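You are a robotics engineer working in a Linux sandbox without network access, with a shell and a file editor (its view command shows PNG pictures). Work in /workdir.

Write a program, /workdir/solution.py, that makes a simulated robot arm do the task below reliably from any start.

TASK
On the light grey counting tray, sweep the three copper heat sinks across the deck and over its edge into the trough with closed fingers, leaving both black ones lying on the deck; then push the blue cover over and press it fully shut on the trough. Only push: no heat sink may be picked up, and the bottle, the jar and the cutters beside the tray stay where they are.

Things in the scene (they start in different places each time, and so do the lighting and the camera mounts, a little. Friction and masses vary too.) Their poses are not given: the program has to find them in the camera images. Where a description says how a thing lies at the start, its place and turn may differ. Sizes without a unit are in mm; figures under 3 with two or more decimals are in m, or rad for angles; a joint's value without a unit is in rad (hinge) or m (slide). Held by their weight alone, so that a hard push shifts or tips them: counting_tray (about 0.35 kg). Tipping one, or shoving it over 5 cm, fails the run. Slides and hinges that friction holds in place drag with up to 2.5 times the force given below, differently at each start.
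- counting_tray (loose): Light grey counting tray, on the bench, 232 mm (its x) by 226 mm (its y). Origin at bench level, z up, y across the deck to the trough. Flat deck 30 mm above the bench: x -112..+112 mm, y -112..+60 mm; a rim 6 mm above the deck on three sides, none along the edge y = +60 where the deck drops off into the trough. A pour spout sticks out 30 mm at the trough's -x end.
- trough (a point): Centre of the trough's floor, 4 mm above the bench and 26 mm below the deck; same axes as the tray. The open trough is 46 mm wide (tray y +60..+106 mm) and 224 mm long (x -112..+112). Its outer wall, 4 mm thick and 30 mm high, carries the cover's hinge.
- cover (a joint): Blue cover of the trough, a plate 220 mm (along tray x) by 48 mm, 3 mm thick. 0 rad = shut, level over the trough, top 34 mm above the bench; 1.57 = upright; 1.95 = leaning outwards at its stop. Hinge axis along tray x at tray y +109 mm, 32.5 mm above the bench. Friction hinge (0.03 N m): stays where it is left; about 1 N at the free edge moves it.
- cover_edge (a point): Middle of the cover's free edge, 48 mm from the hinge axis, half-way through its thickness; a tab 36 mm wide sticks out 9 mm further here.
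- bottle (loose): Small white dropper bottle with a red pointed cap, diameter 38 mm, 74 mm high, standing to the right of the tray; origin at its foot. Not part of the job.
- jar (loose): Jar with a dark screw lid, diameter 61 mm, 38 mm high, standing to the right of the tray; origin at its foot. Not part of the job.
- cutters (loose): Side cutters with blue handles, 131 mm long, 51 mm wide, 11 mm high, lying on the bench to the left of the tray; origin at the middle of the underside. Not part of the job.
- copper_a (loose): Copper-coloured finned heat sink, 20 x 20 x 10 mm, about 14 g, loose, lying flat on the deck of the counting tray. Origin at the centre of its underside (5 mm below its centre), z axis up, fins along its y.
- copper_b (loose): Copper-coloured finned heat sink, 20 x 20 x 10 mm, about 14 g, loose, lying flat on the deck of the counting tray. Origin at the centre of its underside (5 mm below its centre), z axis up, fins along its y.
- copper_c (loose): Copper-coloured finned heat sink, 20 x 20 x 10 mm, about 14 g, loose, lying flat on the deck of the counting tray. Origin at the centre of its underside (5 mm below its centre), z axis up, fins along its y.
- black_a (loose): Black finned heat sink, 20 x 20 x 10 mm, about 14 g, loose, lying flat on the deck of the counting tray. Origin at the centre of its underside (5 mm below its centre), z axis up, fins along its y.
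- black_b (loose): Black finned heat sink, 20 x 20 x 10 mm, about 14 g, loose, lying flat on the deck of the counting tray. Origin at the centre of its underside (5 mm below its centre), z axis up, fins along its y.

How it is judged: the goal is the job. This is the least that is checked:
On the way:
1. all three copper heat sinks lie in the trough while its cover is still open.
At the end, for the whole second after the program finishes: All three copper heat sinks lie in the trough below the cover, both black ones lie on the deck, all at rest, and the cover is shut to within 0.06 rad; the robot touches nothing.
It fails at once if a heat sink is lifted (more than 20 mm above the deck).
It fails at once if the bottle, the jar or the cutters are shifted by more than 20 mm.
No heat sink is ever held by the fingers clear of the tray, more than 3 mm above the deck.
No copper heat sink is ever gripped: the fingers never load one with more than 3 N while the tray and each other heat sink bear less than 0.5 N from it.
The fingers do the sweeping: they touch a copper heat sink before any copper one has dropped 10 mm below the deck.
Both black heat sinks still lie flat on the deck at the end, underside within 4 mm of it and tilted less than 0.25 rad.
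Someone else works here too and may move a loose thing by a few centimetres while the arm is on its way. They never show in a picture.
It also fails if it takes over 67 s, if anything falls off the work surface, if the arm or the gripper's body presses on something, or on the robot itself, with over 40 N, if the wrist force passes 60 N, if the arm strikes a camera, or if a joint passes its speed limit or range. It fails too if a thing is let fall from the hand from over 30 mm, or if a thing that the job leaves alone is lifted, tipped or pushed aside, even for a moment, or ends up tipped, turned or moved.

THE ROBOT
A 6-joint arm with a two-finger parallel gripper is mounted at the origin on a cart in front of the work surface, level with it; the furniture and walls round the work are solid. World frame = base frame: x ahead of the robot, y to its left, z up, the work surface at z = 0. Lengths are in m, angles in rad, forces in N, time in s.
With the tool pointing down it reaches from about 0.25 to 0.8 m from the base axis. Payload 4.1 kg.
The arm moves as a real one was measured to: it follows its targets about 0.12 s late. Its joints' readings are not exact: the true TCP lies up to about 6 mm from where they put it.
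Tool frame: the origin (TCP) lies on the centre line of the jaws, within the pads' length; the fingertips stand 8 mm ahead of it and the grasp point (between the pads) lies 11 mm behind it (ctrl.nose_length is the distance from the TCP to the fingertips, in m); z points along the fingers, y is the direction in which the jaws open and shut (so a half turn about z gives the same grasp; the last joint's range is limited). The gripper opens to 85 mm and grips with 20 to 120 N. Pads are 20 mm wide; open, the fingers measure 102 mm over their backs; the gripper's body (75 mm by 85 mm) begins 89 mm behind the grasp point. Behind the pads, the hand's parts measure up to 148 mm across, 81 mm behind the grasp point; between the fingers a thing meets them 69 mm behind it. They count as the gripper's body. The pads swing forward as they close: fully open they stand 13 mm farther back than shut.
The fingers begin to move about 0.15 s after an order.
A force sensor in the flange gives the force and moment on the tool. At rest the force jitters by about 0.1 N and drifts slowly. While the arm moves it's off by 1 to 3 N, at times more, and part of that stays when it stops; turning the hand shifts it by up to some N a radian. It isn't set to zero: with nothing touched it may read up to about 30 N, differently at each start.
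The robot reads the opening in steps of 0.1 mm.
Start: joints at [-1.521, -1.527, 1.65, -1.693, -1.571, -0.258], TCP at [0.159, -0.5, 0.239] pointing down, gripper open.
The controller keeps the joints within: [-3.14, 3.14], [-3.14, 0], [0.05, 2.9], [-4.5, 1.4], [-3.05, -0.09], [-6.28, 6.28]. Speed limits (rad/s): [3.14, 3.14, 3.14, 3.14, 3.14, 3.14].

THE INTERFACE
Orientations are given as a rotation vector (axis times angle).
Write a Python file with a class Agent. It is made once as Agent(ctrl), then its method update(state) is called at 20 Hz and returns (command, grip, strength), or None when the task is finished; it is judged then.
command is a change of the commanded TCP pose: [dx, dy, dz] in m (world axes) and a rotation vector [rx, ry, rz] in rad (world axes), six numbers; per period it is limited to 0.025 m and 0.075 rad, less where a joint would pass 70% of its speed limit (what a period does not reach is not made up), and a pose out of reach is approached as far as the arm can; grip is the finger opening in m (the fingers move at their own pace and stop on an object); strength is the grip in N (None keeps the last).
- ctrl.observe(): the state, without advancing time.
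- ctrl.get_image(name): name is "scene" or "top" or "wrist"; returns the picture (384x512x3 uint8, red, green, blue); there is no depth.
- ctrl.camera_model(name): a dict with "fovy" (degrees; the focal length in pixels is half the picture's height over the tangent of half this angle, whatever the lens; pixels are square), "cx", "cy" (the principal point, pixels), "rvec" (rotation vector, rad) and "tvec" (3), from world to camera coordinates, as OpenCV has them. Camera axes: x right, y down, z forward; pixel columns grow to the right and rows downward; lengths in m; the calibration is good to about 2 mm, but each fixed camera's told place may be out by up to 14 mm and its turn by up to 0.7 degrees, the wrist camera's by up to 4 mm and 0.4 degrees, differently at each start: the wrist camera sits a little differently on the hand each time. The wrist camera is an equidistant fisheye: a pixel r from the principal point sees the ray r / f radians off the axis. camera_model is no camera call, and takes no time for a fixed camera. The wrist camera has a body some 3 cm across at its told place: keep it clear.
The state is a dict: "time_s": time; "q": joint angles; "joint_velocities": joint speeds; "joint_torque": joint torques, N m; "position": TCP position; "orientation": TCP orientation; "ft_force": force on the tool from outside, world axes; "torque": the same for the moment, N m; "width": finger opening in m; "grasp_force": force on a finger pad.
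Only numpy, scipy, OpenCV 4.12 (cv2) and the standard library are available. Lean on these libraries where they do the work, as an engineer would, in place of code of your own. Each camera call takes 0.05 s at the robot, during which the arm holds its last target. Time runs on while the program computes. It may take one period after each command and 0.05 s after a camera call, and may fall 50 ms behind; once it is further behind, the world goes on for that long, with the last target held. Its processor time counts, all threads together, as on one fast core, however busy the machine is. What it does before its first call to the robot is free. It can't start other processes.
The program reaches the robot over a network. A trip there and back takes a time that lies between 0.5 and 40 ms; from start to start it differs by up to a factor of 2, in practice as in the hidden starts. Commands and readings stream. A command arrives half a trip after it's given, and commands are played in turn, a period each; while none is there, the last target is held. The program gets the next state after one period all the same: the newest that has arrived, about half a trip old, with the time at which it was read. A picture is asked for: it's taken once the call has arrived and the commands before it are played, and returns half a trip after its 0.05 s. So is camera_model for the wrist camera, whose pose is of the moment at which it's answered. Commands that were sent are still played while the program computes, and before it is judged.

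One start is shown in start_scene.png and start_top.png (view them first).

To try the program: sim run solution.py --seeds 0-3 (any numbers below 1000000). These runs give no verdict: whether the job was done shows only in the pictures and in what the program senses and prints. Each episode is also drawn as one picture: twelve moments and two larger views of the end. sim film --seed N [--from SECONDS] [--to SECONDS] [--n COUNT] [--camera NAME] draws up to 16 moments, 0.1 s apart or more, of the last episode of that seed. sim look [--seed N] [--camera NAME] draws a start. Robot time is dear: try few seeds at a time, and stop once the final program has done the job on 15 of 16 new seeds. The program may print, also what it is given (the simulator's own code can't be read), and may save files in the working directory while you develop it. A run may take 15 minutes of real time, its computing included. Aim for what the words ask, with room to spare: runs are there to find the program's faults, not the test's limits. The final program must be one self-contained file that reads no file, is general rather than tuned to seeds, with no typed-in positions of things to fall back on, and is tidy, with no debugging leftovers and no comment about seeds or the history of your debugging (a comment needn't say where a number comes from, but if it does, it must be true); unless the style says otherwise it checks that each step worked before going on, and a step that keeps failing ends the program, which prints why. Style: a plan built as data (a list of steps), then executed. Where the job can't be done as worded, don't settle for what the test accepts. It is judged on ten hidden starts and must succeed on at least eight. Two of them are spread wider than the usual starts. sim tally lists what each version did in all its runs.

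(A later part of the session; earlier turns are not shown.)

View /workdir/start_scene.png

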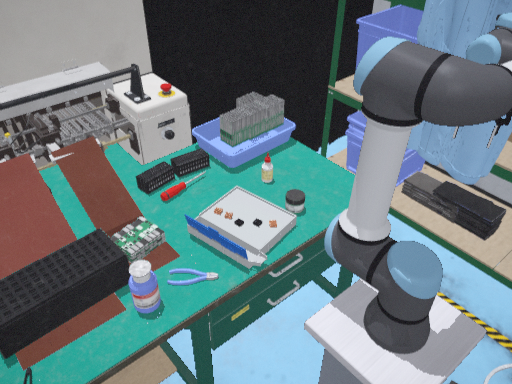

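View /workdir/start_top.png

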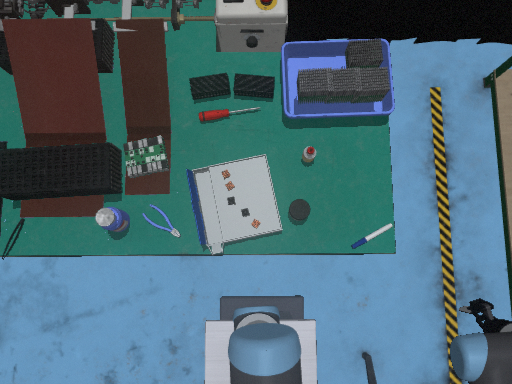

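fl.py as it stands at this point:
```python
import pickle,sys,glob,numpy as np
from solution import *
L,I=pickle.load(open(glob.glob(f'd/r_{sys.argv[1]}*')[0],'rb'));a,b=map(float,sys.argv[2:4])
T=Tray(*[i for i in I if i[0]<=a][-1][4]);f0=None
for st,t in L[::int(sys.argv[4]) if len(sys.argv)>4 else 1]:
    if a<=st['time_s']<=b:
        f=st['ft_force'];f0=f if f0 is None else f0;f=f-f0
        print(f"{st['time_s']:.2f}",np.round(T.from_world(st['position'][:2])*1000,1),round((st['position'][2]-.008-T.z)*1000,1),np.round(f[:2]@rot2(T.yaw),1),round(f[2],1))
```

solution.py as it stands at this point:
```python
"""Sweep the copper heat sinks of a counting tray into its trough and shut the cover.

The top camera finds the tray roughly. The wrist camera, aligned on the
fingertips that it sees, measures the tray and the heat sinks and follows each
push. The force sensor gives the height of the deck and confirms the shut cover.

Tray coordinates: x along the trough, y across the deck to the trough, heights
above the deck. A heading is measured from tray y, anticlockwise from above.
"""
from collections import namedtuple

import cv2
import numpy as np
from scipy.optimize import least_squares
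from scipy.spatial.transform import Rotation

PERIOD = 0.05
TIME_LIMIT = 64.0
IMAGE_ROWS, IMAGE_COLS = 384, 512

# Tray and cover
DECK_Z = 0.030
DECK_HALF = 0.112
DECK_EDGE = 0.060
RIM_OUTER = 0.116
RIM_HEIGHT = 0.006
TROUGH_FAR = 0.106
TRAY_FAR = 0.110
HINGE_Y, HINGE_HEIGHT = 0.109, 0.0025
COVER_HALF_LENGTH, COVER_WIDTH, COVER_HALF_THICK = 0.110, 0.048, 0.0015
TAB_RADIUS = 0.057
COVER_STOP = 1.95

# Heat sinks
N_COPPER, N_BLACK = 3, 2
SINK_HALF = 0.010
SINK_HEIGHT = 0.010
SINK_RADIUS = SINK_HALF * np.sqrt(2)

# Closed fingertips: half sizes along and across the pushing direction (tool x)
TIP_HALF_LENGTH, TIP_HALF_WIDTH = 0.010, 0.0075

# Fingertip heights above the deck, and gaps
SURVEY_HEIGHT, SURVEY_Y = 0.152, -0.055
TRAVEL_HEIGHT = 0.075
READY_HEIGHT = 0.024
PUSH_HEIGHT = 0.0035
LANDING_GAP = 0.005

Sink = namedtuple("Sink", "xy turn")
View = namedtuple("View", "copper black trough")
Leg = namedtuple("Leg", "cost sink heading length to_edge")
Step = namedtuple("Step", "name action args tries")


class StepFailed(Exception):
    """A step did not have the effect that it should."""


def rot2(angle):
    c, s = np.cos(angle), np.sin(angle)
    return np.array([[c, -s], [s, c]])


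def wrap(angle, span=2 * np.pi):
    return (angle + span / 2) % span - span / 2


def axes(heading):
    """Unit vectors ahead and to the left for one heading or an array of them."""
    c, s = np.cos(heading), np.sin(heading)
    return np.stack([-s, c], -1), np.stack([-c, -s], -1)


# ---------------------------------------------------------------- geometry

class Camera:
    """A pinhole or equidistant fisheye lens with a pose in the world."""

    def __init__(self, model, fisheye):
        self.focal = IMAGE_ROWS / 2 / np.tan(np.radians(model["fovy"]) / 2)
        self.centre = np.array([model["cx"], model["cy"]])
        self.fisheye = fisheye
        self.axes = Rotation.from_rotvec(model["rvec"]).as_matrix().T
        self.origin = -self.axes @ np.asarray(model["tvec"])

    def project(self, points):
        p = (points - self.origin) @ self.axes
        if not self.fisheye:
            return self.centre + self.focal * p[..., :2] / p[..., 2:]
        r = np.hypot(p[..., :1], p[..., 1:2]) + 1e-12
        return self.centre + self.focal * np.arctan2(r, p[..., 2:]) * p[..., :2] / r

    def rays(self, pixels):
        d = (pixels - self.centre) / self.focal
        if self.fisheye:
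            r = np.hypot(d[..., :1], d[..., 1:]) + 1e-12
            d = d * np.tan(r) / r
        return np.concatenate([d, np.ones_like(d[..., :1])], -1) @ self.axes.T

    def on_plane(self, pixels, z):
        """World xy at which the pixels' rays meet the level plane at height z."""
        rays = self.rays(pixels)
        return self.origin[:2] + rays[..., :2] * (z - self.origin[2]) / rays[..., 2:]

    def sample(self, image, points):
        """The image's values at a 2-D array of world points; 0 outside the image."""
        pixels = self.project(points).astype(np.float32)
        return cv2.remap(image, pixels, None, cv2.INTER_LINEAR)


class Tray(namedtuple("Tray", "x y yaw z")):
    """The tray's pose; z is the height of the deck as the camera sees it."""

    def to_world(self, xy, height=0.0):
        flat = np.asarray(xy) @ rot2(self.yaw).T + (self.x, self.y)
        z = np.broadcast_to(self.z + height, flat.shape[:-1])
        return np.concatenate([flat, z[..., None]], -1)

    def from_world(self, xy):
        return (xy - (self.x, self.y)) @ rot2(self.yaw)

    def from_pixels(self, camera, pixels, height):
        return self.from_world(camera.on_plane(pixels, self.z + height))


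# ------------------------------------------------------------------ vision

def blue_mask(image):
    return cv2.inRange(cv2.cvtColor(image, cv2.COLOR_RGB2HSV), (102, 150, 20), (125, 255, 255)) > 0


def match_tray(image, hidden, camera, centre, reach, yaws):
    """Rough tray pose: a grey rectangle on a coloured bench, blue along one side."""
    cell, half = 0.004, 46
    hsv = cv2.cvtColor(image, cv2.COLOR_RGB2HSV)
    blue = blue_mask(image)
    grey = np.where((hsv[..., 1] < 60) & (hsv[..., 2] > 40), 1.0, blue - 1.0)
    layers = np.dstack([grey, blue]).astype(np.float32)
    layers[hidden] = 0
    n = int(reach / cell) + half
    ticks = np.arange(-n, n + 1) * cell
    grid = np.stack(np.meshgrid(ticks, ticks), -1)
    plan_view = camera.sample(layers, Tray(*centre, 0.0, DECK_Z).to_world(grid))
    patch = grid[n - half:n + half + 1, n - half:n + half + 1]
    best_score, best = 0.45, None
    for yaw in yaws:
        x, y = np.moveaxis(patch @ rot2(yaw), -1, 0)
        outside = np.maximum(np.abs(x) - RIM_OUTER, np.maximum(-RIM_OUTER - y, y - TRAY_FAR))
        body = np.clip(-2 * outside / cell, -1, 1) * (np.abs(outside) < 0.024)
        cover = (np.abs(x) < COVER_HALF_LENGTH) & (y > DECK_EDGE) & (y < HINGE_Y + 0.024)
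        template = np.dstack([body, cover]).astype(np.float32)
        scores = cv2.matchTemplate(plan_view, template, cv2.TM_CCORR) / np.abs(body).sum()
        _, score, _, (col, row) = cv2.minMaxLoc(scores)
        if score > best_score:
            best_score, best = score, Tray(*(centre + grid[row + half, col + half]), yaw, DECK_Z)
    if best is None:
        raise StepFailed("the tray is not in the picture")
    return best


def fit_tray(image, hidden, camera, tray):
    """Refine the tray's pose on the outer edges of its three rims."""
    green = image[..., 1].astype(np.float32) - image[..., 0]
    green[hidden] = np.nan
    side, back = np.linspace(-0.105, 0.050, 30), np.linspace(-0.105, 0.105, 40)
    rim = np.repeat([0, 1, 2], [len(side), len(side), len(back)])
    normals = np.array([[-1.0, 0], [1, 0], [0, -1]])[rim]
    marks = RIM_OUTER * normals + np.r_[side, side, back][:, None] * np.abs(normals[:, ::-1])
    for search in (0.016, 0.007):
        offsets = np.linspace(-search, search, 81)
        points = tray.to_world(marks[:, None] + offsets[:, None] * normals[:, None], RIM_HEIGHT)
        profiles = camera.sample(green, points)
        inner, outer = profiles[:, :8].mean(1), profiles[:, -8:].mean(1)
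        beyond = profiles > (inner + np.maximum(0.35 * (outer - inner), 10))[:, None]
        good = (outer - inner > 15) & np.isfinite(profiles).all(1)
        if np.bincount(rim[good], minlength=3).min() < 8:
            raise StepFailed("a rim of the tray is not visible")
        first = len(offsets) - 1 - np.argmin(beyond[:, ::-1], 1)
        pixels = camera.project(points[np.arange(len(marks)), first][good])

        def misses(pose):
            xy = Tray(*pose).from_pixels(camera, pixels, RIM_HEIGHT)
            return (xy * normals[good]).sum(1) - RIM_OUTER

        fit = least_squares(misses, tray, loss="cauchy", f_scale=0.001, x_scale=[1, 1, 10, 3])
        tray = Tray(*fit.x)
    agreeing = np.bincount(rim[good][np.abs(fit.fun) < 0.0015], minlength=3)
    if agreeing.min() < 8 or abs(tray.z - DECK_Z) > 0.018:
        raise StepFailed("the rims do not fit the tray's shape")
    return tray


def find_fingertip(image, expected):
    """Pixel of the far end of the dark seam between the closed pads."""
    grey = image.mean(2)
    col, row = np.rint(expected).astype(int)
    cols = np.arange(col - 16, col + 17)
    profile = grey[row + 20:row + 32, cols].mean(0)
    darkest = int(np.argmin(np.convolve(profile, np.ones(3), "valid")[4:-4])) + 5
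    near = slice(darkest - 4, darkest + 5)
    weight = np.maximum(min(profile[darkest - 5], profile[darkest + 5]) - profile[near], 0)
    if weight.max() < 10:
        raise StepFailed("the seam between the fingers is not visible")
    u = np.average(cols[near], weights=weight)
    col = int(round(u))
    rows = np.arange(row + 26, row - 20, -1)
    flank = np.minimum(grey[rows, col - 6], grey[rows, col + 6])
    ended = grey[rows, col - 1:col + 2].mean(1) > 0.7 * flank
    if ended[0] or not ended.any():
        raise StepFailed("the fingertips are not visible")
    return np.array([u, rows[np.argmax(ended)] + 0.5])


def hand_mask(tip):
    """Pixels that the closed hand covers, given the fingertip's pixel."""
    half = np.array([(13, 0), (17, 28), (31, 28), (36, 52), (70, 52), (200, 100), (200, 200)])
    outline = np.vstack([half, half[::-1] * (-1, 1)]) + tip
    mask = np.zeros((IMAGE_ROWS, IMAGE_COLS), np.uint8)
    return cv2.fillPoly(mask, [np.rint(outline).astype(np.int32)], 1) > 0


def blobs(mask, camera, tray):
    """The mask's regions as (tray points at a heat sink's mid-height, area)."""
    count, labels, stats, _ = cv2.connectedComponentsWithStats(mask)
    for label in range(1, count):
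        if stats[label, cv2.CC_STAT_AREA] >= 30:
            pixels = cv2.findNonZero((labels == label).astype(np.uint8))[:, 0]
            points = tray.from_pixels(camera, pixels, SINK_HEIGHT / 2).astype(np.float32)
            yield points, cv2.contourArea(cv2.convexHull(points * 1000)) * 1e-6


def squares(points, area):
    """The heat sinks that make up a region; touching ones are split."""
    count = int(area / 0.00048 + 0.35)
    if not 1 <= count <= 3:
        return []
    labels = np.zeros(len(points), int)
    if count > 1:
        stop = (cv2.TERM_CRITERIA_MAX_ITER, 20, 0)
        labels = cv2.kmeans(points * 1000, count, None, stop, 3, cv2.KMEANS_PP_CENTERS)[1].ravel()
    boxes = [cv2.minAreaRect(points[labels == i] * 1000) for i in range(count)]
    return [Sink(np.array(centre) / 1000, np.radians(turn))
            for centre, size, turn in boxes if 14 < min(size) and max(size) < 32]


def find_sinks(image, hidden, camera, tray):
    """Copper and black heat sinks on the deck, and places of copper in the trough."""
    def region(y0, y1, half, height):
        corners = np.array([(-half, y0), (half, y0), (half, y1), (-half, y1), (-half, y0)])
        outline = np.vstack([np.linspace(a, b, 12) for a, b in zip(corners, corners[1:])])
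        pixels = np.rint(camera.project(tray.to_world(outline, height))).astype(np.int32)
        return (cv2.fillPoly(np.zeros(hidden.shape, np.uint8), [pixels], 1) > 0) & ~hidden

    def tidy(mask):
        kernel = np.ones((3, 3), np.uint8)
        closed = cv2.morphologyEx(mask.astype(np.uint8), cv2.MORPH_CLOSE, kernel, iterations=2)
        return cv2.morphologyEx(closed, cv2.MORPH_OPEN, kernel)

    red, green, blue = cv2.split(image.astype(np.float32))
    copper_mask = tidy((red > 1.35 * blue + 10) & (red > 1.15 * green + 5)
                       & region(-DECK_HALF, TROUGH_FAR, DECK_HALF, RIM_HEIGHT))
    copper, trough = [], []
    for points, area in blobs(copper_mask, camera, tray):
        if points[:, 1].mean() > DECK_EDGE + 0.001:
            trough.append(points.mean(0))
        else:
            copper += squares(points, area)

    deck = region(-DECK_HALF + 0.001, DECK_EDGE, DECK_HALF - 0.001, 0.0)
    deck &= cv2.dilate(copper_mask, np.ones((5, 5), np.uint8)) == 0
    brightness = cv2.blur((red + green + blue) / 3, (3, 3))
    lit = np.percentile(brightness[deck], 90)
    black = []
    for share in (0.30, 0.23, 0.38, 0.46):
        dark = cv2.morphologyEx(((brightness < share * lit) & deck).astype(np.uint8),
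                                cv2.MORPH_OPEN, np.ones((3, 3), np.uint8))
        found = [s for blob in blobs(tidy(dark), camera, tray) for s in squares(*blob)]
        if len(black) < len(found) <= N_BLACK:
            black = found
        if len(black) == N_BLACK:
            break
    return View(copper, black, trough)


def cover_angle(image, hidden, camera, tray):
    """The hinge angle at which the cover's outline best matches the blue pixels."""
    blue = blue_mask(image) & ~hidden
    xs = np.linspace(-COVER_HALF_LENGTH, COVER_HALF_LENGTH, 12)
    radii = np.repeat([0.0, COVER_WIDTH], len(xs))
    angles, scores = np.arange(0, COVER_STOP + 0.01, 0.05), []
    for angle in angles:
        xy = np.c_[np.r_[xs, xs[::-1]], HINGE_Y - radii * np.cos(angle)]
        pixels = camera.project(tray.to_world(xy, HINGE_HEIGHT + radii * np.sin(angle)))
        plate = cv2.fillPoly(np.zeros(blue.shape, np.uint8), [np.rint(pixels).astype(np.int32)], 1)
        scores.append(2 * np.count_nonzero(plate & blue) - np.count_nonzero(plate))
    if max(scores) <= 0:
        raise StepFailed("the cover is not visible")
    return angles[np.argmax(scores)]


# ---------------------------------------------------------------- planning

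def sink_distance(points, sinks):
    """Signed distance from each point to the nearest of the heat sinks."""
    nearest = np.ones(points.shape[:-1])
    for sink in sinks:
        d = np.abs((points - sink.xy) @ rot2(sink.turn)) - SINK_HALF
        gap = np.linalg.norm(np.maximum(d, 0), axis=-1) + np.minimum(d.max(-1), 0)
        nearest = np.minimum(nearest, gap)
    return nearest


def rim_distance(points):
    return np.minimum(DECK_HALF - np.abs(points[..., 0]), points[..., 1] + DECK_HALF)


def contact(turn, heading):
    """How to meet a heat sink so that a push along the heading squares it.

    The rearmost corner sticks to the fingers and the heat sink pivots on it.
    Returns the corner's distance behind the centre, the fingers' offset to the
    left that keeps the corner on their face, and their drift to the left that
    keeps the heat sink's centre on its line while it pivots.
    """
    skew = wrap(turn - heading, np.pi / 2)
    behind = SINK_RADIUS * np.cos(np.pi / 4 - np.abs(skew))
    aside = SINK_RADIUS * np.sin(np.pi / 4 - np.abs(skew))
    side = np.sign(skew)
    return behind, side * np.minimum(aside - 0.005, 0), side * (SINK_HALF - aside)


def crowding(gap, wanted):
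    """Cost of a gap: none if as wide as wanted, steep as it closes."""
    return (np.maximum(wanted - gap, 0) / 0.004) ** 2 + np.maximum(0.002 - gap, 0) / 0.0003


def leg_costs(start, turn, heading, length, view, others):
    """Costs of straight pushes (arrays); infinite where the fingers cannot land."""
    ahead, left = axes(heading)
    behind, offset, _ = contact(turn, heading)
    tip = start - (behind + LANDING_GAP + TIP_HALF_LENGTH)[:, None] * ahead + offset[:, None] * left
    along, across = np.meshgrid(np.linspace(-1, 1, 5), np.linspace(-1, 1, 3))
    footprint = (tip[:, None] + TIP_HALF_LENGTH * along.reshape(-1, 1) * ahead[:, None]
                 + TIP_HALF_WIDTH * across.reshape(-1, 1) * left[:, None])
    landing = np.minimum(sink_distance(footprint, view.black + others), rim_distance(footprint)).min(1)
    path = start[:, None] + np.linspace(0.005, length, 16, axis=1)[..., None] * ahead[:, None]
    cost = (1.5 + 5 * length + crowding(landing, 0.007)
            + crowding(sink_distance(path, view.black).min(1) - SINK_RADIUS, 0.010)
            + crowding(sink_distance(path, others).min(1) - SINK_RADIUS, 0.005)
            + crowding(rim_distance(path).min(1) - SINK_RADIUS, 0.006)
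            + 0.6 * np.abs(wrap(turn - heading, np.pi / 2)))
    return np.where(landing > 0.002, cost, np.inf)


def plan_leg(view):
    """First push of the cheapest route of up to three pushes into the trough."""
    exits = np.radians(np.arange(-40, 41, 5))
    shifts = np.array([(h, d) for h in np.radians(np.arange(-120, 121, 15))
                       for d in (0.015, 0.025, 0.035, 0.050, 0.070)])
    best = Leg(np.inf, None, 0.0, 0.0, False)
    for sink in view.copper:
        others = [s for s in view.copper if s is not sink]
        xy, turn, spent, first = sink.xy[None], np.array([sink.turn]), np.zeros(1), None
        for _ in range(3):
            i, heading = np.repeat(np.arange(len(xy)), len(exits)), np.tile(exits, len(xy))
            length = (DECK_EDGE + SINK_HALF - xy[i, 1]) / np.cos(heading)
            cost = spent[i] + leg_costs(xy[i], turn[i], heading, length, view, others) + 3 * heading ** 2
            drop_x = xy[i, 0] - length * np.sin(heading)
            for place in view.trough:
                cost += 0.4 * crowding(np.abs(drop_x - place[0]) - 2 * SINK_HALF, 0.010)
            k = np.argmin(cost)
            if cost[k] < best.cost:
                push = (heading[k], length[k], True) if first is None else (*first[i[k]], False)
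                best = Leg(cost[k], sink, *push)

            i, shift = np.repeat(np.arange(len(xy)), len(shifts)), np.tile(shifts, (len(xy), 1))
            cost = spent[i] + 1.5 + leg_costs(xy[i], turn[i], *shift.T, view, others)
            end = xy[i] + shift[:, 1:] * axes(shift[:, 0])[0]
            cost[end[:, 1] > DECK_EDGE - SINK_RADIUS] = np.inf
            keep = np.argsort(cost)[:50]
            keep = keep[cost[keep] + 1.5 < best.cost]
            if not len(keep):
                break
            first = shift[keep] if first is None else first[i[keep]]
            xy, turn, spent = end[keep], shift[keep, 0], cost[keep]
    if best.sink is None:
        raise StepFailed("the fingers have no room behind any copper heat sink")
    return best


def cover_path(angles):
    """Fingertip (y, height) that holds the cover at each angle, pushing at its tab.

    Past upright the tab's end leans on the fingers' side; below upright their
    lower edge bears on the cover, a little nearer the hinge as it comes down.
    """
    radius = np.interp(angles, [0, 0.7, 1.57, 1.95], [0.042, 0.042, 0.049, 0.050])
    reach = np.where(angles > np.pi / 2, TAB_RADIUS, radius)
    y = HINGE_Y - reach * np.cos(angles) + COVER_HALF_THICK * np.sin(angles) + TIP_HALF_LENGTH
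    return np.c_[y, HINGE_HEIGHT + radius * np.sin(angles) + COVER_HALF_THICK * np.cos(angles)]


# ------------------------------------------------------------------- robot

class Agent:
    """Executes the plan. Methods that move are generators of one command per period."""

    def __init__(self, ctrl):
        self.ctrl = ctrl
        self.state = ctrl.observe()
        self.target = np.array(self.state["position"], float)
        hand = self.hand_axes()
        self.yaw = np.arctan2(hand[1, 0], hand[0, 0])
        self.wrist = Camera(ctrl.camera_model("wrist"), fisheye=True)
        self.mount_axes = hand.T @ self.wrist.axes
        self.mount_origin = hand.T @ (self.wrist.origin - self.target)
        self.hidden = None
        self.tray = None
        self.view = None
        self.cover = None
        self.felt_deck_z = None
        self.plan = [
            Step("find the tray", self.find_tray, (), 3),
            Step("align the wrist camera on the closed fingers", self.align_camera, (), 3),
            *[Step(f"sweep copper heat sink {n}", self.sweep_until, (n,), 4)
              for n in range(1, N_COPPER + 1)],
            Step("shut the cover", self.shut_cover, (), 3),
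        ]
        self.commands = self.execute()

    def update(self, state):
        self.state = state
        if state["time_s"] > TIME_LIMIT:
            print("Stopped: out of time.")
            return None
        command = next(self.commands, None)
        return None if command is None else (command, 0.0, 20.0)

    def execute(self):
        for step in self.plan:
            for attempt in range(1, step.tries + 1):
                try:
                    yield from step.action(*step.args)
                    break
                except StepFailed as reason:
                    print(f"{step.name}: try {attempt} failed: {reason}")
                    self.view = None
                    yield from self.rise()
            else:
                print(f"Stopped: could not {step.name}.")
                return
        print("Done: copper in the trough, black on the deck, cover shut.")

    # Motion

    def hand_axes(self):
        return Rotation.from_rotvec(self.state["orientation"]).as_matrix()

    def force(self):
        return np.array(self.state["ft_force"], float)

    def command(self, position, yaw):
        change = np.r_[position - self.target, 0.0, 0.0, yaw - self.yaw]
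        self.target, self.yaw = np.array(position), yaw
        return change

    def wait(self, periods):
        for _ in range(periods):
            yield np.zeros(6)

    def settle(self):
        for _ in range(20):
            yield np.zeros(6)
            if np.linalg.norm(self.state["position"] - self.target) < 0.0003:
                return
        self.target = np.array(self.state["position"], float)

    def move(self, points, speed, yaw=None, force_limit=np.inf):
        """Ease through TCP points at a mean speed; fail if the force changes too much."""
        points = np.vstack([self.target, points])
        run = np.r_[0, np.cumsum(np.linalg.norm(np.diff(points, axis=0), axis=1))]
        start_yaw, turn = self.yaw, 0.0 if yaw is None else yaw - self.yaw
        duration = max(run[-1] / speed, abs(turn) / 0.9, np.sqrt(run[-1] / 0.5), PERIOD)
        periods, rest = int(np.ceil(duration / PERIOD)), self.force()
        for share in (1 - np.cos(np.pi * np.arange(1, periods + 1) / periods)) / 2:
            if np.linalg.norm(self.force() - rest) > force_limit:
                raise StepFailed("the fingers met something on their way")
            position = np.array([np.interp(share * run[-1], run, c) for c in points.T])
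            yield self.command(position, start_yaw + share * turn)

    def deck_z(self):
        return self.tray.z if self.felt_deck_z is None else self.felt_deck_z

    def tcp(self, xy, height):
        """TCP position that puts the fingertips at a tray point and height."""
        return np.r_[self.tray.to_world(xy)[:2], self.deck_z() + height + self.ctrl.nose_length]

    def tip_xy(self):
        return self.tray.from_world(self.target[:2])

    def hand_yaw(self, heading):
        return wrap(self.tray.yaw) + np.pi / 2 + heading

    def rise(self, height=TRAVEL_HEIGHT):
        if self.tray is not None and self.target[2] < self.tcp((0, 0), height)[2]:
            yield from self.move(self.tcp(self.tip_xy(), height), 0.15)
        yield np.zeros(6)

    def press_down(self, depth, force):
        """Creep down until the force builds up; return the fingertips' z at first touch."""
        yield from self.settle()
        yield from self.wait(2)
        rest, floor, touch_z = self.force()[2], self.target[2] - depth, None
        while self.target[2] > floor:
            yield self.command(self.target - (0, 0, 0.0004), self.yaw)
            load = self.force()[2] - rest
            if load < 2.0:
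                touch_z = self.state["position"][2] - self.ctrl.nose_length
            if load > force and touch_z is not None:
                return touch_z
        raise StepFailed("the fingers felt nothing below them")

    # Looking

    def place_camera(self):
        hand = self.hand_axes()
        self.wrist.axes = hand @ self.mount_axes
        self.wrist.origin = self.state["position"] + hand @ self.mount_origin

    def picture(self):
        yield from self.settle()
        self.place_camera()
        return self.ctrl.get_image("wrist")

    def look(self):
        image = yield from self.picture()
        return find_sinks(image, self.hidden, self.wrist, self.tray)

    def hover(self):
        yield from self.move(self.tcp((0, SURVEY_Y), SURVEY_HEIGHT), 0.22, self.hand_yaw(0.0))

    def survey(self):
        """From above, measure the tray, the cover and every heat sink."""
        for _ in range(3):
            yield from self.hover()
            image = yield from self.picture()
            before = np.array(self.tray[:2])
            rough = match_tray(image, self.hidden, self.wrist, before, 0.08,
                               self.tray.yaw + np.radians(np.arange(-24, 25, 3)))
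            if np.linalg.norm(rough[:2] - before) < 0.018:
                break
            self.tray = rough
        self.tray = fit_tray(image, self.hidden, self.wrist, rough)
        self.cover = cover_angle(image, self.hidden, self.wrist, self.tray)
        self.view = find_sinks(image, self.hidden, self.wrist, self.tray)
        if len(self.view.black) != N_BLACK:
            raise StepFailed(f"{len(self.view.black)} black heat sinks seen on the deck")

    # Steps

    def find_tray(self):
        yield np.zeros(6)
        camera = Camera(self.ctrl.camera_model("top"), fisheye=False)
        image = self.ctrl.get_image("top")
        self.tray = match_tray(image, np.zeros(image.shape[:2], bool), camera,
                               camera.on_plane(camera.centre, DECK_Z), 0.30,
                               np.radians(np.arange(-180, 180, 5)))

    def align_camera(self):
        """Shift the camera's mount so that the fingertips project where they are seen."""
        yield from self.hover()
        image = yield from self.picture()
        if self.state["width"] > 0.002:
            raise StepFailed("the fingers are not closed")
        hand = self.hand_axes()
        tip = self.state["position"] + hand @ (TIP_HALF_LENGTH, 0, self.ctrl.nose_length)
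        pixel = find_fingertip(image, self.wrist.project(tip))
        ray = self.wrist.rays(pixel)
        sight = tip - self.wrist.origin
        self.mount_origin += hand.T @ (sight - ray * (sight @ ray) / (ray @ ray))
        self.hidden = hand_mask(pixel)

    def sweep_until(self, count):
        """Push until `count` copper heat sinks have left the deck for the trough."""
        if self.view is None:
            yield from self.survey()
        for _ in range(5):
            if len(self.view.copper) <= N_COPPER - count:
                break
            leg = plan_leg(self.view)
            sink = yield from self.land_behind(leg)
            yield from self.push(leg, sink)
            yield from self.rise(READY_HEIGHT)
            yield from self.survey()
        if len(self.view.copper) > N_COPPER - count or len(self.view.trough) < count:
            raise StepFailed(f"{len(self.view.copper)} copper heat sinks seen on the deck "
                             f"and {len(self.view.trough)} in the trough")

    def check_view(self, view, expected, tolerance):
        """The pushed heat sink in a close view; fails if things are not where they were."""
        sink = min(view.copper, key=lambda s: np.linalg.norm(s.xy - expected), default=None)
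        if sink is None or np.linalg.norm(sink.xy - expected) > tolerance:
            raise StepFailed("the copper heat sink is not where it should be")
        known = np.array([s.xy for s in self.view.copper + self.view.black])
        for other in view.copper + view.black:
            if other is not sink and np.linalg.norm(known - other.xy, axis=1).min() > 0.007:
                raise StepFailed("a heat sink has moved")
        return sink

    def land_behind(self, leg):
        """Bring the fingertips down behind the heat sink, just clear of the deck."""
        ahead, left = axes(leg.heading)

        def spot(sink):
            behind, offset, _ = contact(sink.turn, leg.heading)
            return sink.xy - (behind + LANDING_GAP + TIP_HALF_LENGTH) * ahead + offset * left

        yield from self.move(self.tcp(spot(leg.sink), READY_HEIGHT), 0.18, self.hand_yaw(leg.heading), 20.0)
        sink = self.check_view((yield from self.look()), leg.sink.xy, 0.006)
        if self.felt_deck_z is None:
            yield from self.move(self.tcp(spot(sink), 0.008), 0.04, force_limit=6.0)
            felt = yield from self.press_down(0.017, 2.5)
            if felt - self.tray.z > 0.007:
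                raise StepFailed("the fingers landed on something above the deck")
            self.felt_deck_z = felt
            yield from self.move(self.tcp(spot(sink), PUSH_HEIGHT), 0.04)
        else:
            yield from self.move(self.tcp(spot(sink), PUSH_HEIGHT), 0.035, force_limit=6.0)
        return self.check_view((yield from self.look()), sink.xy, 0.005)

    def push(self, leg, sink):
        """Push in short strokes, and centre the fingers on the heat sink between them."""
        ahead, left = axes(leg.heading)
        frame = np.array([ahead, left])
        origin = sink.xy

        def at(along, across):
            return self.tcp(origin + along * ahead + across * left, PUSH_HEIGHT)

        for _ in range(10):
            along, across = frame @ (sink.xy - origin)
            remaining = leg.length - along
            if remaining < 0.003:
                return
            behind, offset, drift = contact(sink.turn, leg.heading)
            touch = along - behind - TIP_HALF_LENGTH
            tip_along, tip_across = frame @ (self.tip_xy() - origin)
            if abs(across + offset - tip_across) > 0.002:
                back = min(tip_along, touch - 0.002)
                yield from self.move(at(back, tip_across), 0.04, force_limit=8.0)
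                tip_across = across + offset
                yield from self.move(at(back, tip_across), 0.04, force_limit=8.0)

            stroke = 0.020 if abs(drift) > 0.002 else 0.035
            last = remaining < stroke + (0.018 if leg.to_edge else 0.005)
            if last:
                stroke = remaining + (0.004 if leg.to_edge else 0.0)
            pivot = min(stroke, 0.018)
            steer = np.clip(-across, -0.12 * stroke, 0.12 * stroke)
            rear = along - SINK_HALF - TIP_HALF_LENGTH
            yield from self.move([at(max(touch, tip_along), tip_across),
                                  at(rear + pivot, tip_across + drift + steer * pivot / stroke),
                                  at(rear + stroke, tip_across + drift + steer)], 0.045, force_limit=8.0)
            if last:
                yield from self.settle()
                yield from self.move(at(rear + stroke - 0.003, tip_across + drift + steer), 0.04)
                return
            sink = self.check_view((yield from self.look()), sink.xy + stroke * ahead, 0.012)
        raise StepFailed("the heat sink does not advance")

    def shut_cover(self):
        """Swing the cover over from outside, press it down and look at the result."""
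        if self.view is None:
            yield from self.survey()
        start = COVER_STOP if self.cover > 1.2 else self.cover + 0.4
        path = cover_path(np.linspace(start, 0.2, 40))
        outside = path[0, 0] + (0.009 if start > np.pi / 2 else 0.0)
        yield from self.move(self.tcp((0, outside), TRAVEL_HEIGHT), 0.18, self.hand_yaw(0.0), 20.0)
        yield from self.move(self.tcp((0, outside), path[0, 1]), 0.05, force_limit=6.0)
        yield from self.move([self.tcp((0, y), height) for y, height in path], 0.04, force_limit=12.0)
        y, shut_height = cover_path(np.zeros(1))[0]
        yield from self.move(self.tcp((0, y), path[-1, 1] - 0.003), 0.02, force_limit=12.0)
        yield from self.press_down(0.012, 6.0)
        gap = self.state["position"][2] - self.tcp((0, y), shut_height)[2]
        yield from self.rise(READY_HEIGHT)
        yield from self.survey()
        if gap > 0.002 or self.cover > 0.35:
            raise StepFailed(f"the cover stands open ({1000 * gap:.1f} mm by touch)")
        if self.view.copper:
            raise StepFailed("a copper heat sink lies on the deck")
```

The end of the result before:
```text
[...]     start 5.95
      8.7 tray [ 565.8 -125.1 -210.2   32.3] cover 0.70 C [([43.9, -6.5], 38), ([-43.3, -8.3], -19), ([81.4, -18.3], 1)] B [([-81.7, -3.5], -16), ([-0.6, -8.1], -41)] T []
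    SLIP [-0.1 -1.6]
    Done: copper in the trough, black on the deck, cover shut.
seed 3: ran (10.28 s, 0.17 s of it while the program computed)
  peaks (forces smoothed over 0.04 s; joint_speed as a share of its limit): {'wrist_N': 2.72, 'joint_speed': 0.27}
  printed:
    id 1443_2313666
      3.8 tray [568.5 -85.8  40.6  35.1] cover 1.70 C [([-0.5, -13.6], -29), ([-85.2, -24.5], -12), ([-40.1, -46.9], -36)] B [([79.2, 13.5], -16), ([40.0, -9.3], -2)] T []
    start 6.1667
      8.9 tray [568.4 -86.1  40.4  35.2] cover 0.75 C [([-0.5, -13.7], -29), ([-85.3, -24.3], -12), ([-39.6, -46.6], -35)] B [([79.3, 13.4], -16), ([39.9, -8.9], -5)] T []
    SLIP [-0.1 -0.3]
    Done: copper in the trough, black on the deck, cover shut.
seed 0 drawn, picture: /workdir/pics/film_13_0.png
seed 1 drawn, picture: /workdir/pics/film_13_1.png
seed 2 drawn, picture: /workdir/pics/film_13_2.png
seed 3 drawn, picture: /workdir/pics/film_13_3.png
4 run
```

```bash
cd /workdir; python3 - <<'E'
s=open('solution.py').read()
def rep(a,b):
    global s
    assert s.count(a)==1,a
    s=s.replace(a,b)
rep("radius = np.interp(angles, [0, 0.7, 1.57, 1.95], [0.042, 0.042, 0.049, 0.050])","radius = np.interp(angles, [0, np.pi / 2, COVER_STOP], [0.038, 0.049, 0.050])")
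rep("""    lower edge bears on the cover, a little nearer the hinge as it comes down.
""","""    lower edge bears on the cover and slides towards the hinge as it comes down,
    so that friction presses the tray onto the bench instead of dragging it.
""")
rep("np.sqrt(run[-1] / 0.5), PERIOD)","np.sqrt(run[-1] / briskness), PERIOD)")
rep("force_limit=np.inf):\n        \"\"\"Ease through TCP points at a mean speed; fail if the force changes too much.\"\"\"",
 "force_limit=np.inf, briskness=0.25):\n        \"\"\"Ease through TCP points at a mean speed; fail if the force changes too much.\n\n        `briskness` bounds length / duration ** 2, which keeps short moves gentle.\n        \"\"\"")
rep("""            Step("shut the cover", self.shut_cover, (), 3),
""","""            Step("swing the cover over", self.swing_cover, (), 2),
            Step("press the cover shut", self.press_cover, (), 3),
""")
s=s[:s.index("    def shut_cover")]+'''    def swing_cover(self):
        """Push the cover well past upright from outside.

        A stiff hinge can take more force than the loose tray's friction holds,
        so the stroke is brisk: it is over before the tray has time to slide far.
        """
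        if self.view is None:
            yield from self.survey()
        if self.cover > COVER_LEANING:
            path = cover_path(np.linspace(COVER_STOP, 0.65, 30))
            run_up = (0, path[0, 0] + 0.028)
            yield from self.move(self.tcp(run_up, TRAVEL_HEIGHT), 0.18, self.hand_yaw(0.0), 20.0)
            yield from self.move(self.tcp(run_up, path[0, 1]), 0.06, force_limit=6.0)
            yield from self.settle()
            yield from self.move([self.tcp((0, y), height) for y, height in path], 0.25,
                                 force_limit=20.0, briskness=0.7)
            yield from self.settle()
            yield from self.move(self.tcp((0, path[-1, 0] + 0.002), path[-1, 1] + 0.020), 0.10)
            yield from self.rise()
            yield from self.survey()
        if self.cover > COVER_LEANING:
            raise StepFailed(f"the cover still stands at {self.cover:.2f} rad")

    def press_cover(self):
        """Lower the leaning cover, press it onto the trough and check the result."""
        if self.view is None:
            yield from self.survey()
        path = cover_path(np.linspace(self.cover + 0.35, 0.12, 30))
        y, shut_height = cover_path(np.zeros(1))[0]
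        yield from self.move(self.tcp((0, path[0, 0]), TRAVEL_HEIGHT), 0.18, self.hand_yaw(0.0), 20.0)
        yield from self.move([self.tcp((0, y), height) for y, height in path], 0.045, force_limit=12.0)
        yield from self.press_down(0.010, 6.0)
        gap = self.state["position"][2] - self.tcp((0, y), shut_height)[2]
        yield from self.rise(READY_HEIGHT)
        yield from self.survey()
        if gap > 0.0015 or self.cover > 0.35:
            raise StepFailed(f"the cover is not shut ({1000 * gap:.1f} mm of gap by touch)")
        if self.view.copper:
            raise StepFailed("a copper heat sink lies on the deck")
'''
rep("COVER_STOP = 1.95\n","COVER_STOP = 1.95\nCOVER_LEANING = 1.1  # below this angle the cover can be pressed down from above\n")
rep("""            yield self.command(self.target - (0, 0, 0.0004), self.yaw)
            load = self.force()[2] - rest
            if load < 2.0:
                touch_z = self.state["position"][2] - self.ctrl.nose_length
            if load > force and touch_z is not None:
                return touch_z
""","""            yield self.command(self.target - (0, 0, 0.00025), self.yaw)
            if self.force()[2] - rest > force:
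                touch_z = self.state["position"][2]
                yield self.command(np.r_[self.target[:2], touch_z + 0.0005], self.yaw)
                return touch_z - self.ctrl.nose_length
""")
rep("rest, floor, touch_z = self.force()[2], self.target[2] - depth, None","rest, floor = self.force()[2], self.target[2] - depth")
rep("return the fingertips' z at first touch.","return the fingertips' z there.")
rep("""        yield from self.press_down(0.010, 6.0)
        gap = self.state["position"][2] - self.tcp((0, y), shut_height)[2]
""","""        gap = (yield from self.press_down(0.010, 6.0)) - self.deck_z() - 2 * COVER_HALF_THICK - COVER_GAP
""".replace("2 * COVER_HALF_THICK - COVER_GAP","(HINGE_HEIGHT + COVER_HALF_THICK)"))
rep("        y, shut_height = cover_path(np.zeros(1))[0]\n","")
rep("self.tcp(spot(sink), 0.008), 0.04","self.tcp(spot(sink), 0.006), 0.035")
rep("""self.press_down(0.017, 2.5)
            if felt - self.tray.z > 0.007:
                raise StepFailed("the fingers landed on something above the deck")
            self.felt_deck_z = felt
""","""self.press_down(0.013, 3.0)
""".replace("self.press_down","self.press_down"))
rep("felt = yield from self.press_down","self.felt_deck_z = yield from self.press_down")
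rep("""    return behind, side * np.minimum(aside - 0.005, 0), side * (SINK_HALF - aside)""",
"""    offset = np.clip(aside, 0.0025, TIP_HALF_WIDTH) - TIP_HALF_WIDTH
    return behind, side * offset, side * 0.6 * (SINK_HALF - aside)""")
rep("keeps the heat sink's centre on its line while it pivots.","keeps the heat sink's centre near its line while it pivots.")
rep("stroke = 0.020 if abs(drift) > 0.002 else 0.035","stroke = 0.014 if abs(drift) > 0.0013 else 0.035")
rep("pivot = min(stroke, 0.018)","pivot = min(stroke, 0.007)")
rep("+ 3 * heading ** 2","+ np.abs(heading)")
# hidden-adjacent blobs, trough area
rep('''View = namedtuple("View", "copper black trough")''','''View = namedtuple("View", "copper black trough trough_area")''')
rep("""    copper, trough = [], []
""","""    copper, trough, trough_area = [], [], 0.0
""")
rep("""            trough.append(points.mean(0))
""","""            trough.append(points.mean(0))
            trough_area += area
""")
rep("return View(copper, black, trough)","return View(copper, black, trough, trough_area)")
rep("""        if len(self.view.copper) > N_COPPER - count or len(self.view.trough) < count:
            raise StepFailed(f"{len(self.view.copper)} copper heat sinks seen on the deck "
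                             f"and {len(self.view.trough)} in the trough")
""","""        if len(self.view.copper) > N_COPPER - count:
            raise StepFailed(f"{len(self.view.copper)} copper heat sinks still lie on the deck")
        if self.view.trough_area < 0.7 * count * SINK_SIDE_AREA:
            raise StepFailed("too little copper is seen in the trough")
""")
rep("SINK_RADIUS = SINK_HALF * np.sqrt(2)\n","SINK_RADIUS = SINK_HALF * np.sqrt(2)\nSINK_SIDE_AREA = 2 * SINK_HALF * SINK_HEIGHT\n")
open('solution.py','w').write(s)
E
cat > off2.py <<'E'
import pickle,sys,glob,numpy as np,cv2
from solution import *
def load(f):
    L,I=pickle.load(open(f,'rb'))
    for t,im,ax,o,tr,hid,fo,c in I:
        if hid is None: continue
        cam=Camera.__new__(Camera);cam.axes,cam.origin,cam.focal,cam.centre,cam.fisheye=ax,o,fo,c,True
        yield t,im,hid,cam,Tray(*tr)
def _f(ss): return [(np.round(s.xy*1000,1).tolist(),round(np.degrees(wrap(s.turn,np.pi/2)))) for s in ss]
if __name__=='__main__':
  for t,im,hid,cam,tr in load(glob.glob(f'd/r_{sys.argv[1]}*')[0]):
    v=find_sinks(im,hid,cam,tr);print(f'{t:.1f}',_f(v.copper),_f(v.black),round(v.trough_area*1e6))
E
python3 off2.py 1201|head -22
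```

```text
3.5 [([-49.5, 5.2], -11), ([36.7, -20.9], 27), ([74.1, -50.3], 3)] [([-89.2, 2.6], -2), ([-4.1, -57.9], 40)] 0
4.6 [([-39.6, 11.2], -12), ([45.7, -16.4], 27), ([82.1, -46.4], 5)] [([-79.4, 10.1], 0), ([3.9, -52.7], 38)] 0
6.8 [([-39.1, 11.2], -13), ([45.9, -16.5], 27), ([82.8, -46.3], 7)] [([-79.0, 10.3], 0)] 0
8.0 [([-36.5, 46.8], -4), ([46.3, -17.0], 28), ([85.0, -39.8], -30)] [([-78.8, 12.1], -3)] 0
9.6 [([-38.4, 45.3], -5), ([43.8, -17.1], 28), ([79.8, -46.4], 3)] [([-80.3, 9.2], -1), ([2.6, -53.0], 38)] 0
10.7 [([-36.3, 45.7], -5), ([46.0, -17.2], 28), ([82.6, -47.0], 7)] [([-79.3, 9.9], 1)] 0
11.5 [([-36.6, 45.6], -5), ([46.1, -17.0], 27), ([82.8, -47.0], 6)] [([-79.1, 9.5], -1)] 0
14.1 [([43.9, -17.4], 27), ([79.8, -46.4], 3)] [([-80.2, 9.2], -2), ([2.4, -53.0], 39)] 193
15.2 [([43.4, -16.4], 26), ([80.1, -46.2], 6)] [([-80.6, 10.0], 1), ([3.2, -51.6], 39)] 262
16.0 [([43.6, -16.3], 27), ([80.3, -46.1], 5)] [([-80.7, 10.2], -3), ([3.4, -51.6], 40)] 277
17.1 [([80.7, -10.5], -1), ([43.9, -17.1], 28)] [([-80.6, 9.8], 0), ([3.2, -52.3], 39)] 288
18.1 [([80.2, 25.0], 0), ([43.0, -15.9], 25)] [([-80.8, 9.2], 1)] 303
21.1 [([43.5, -17.3], 26)] [([-80.2, 9.0], -2), ([2.3, -53.1], 38)] 420
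22.2 [([44.1, -16.7], 27)] [([-80.2, 9.6], 1), ([3.2, -52.7], 39)] 441
23.0 [([44.4, -16.7], 27)] [([-80.2, 9.7], 1), ([3.3, -52.7], 38)] 466
23.9 [([45.4, 2.7], -6)] [([-80.0, 9.8], 0)] 428
25.0 [([41.1, 22.9], 5)] [([-80.0, 9.7], 1)] 422
28.2 [] [([-80.1, 9.1], -2), ([2.4, -52.9], 38)] 595
36.8 [] [([-80.0, -22.3], -1), ([3.3, -84.3], 40)] 0
37.7 [] [([-29.6, -101.0], -9), ([-53.0, -95.7], -9)] 0
37.9 [] [([-52.3, -96.0], -3), ([-29.4, -101.3], -10)] 0
38.1 [] [([-29.4, -101.1], -9), ([-52.3, -95.5], -3)] 0
```

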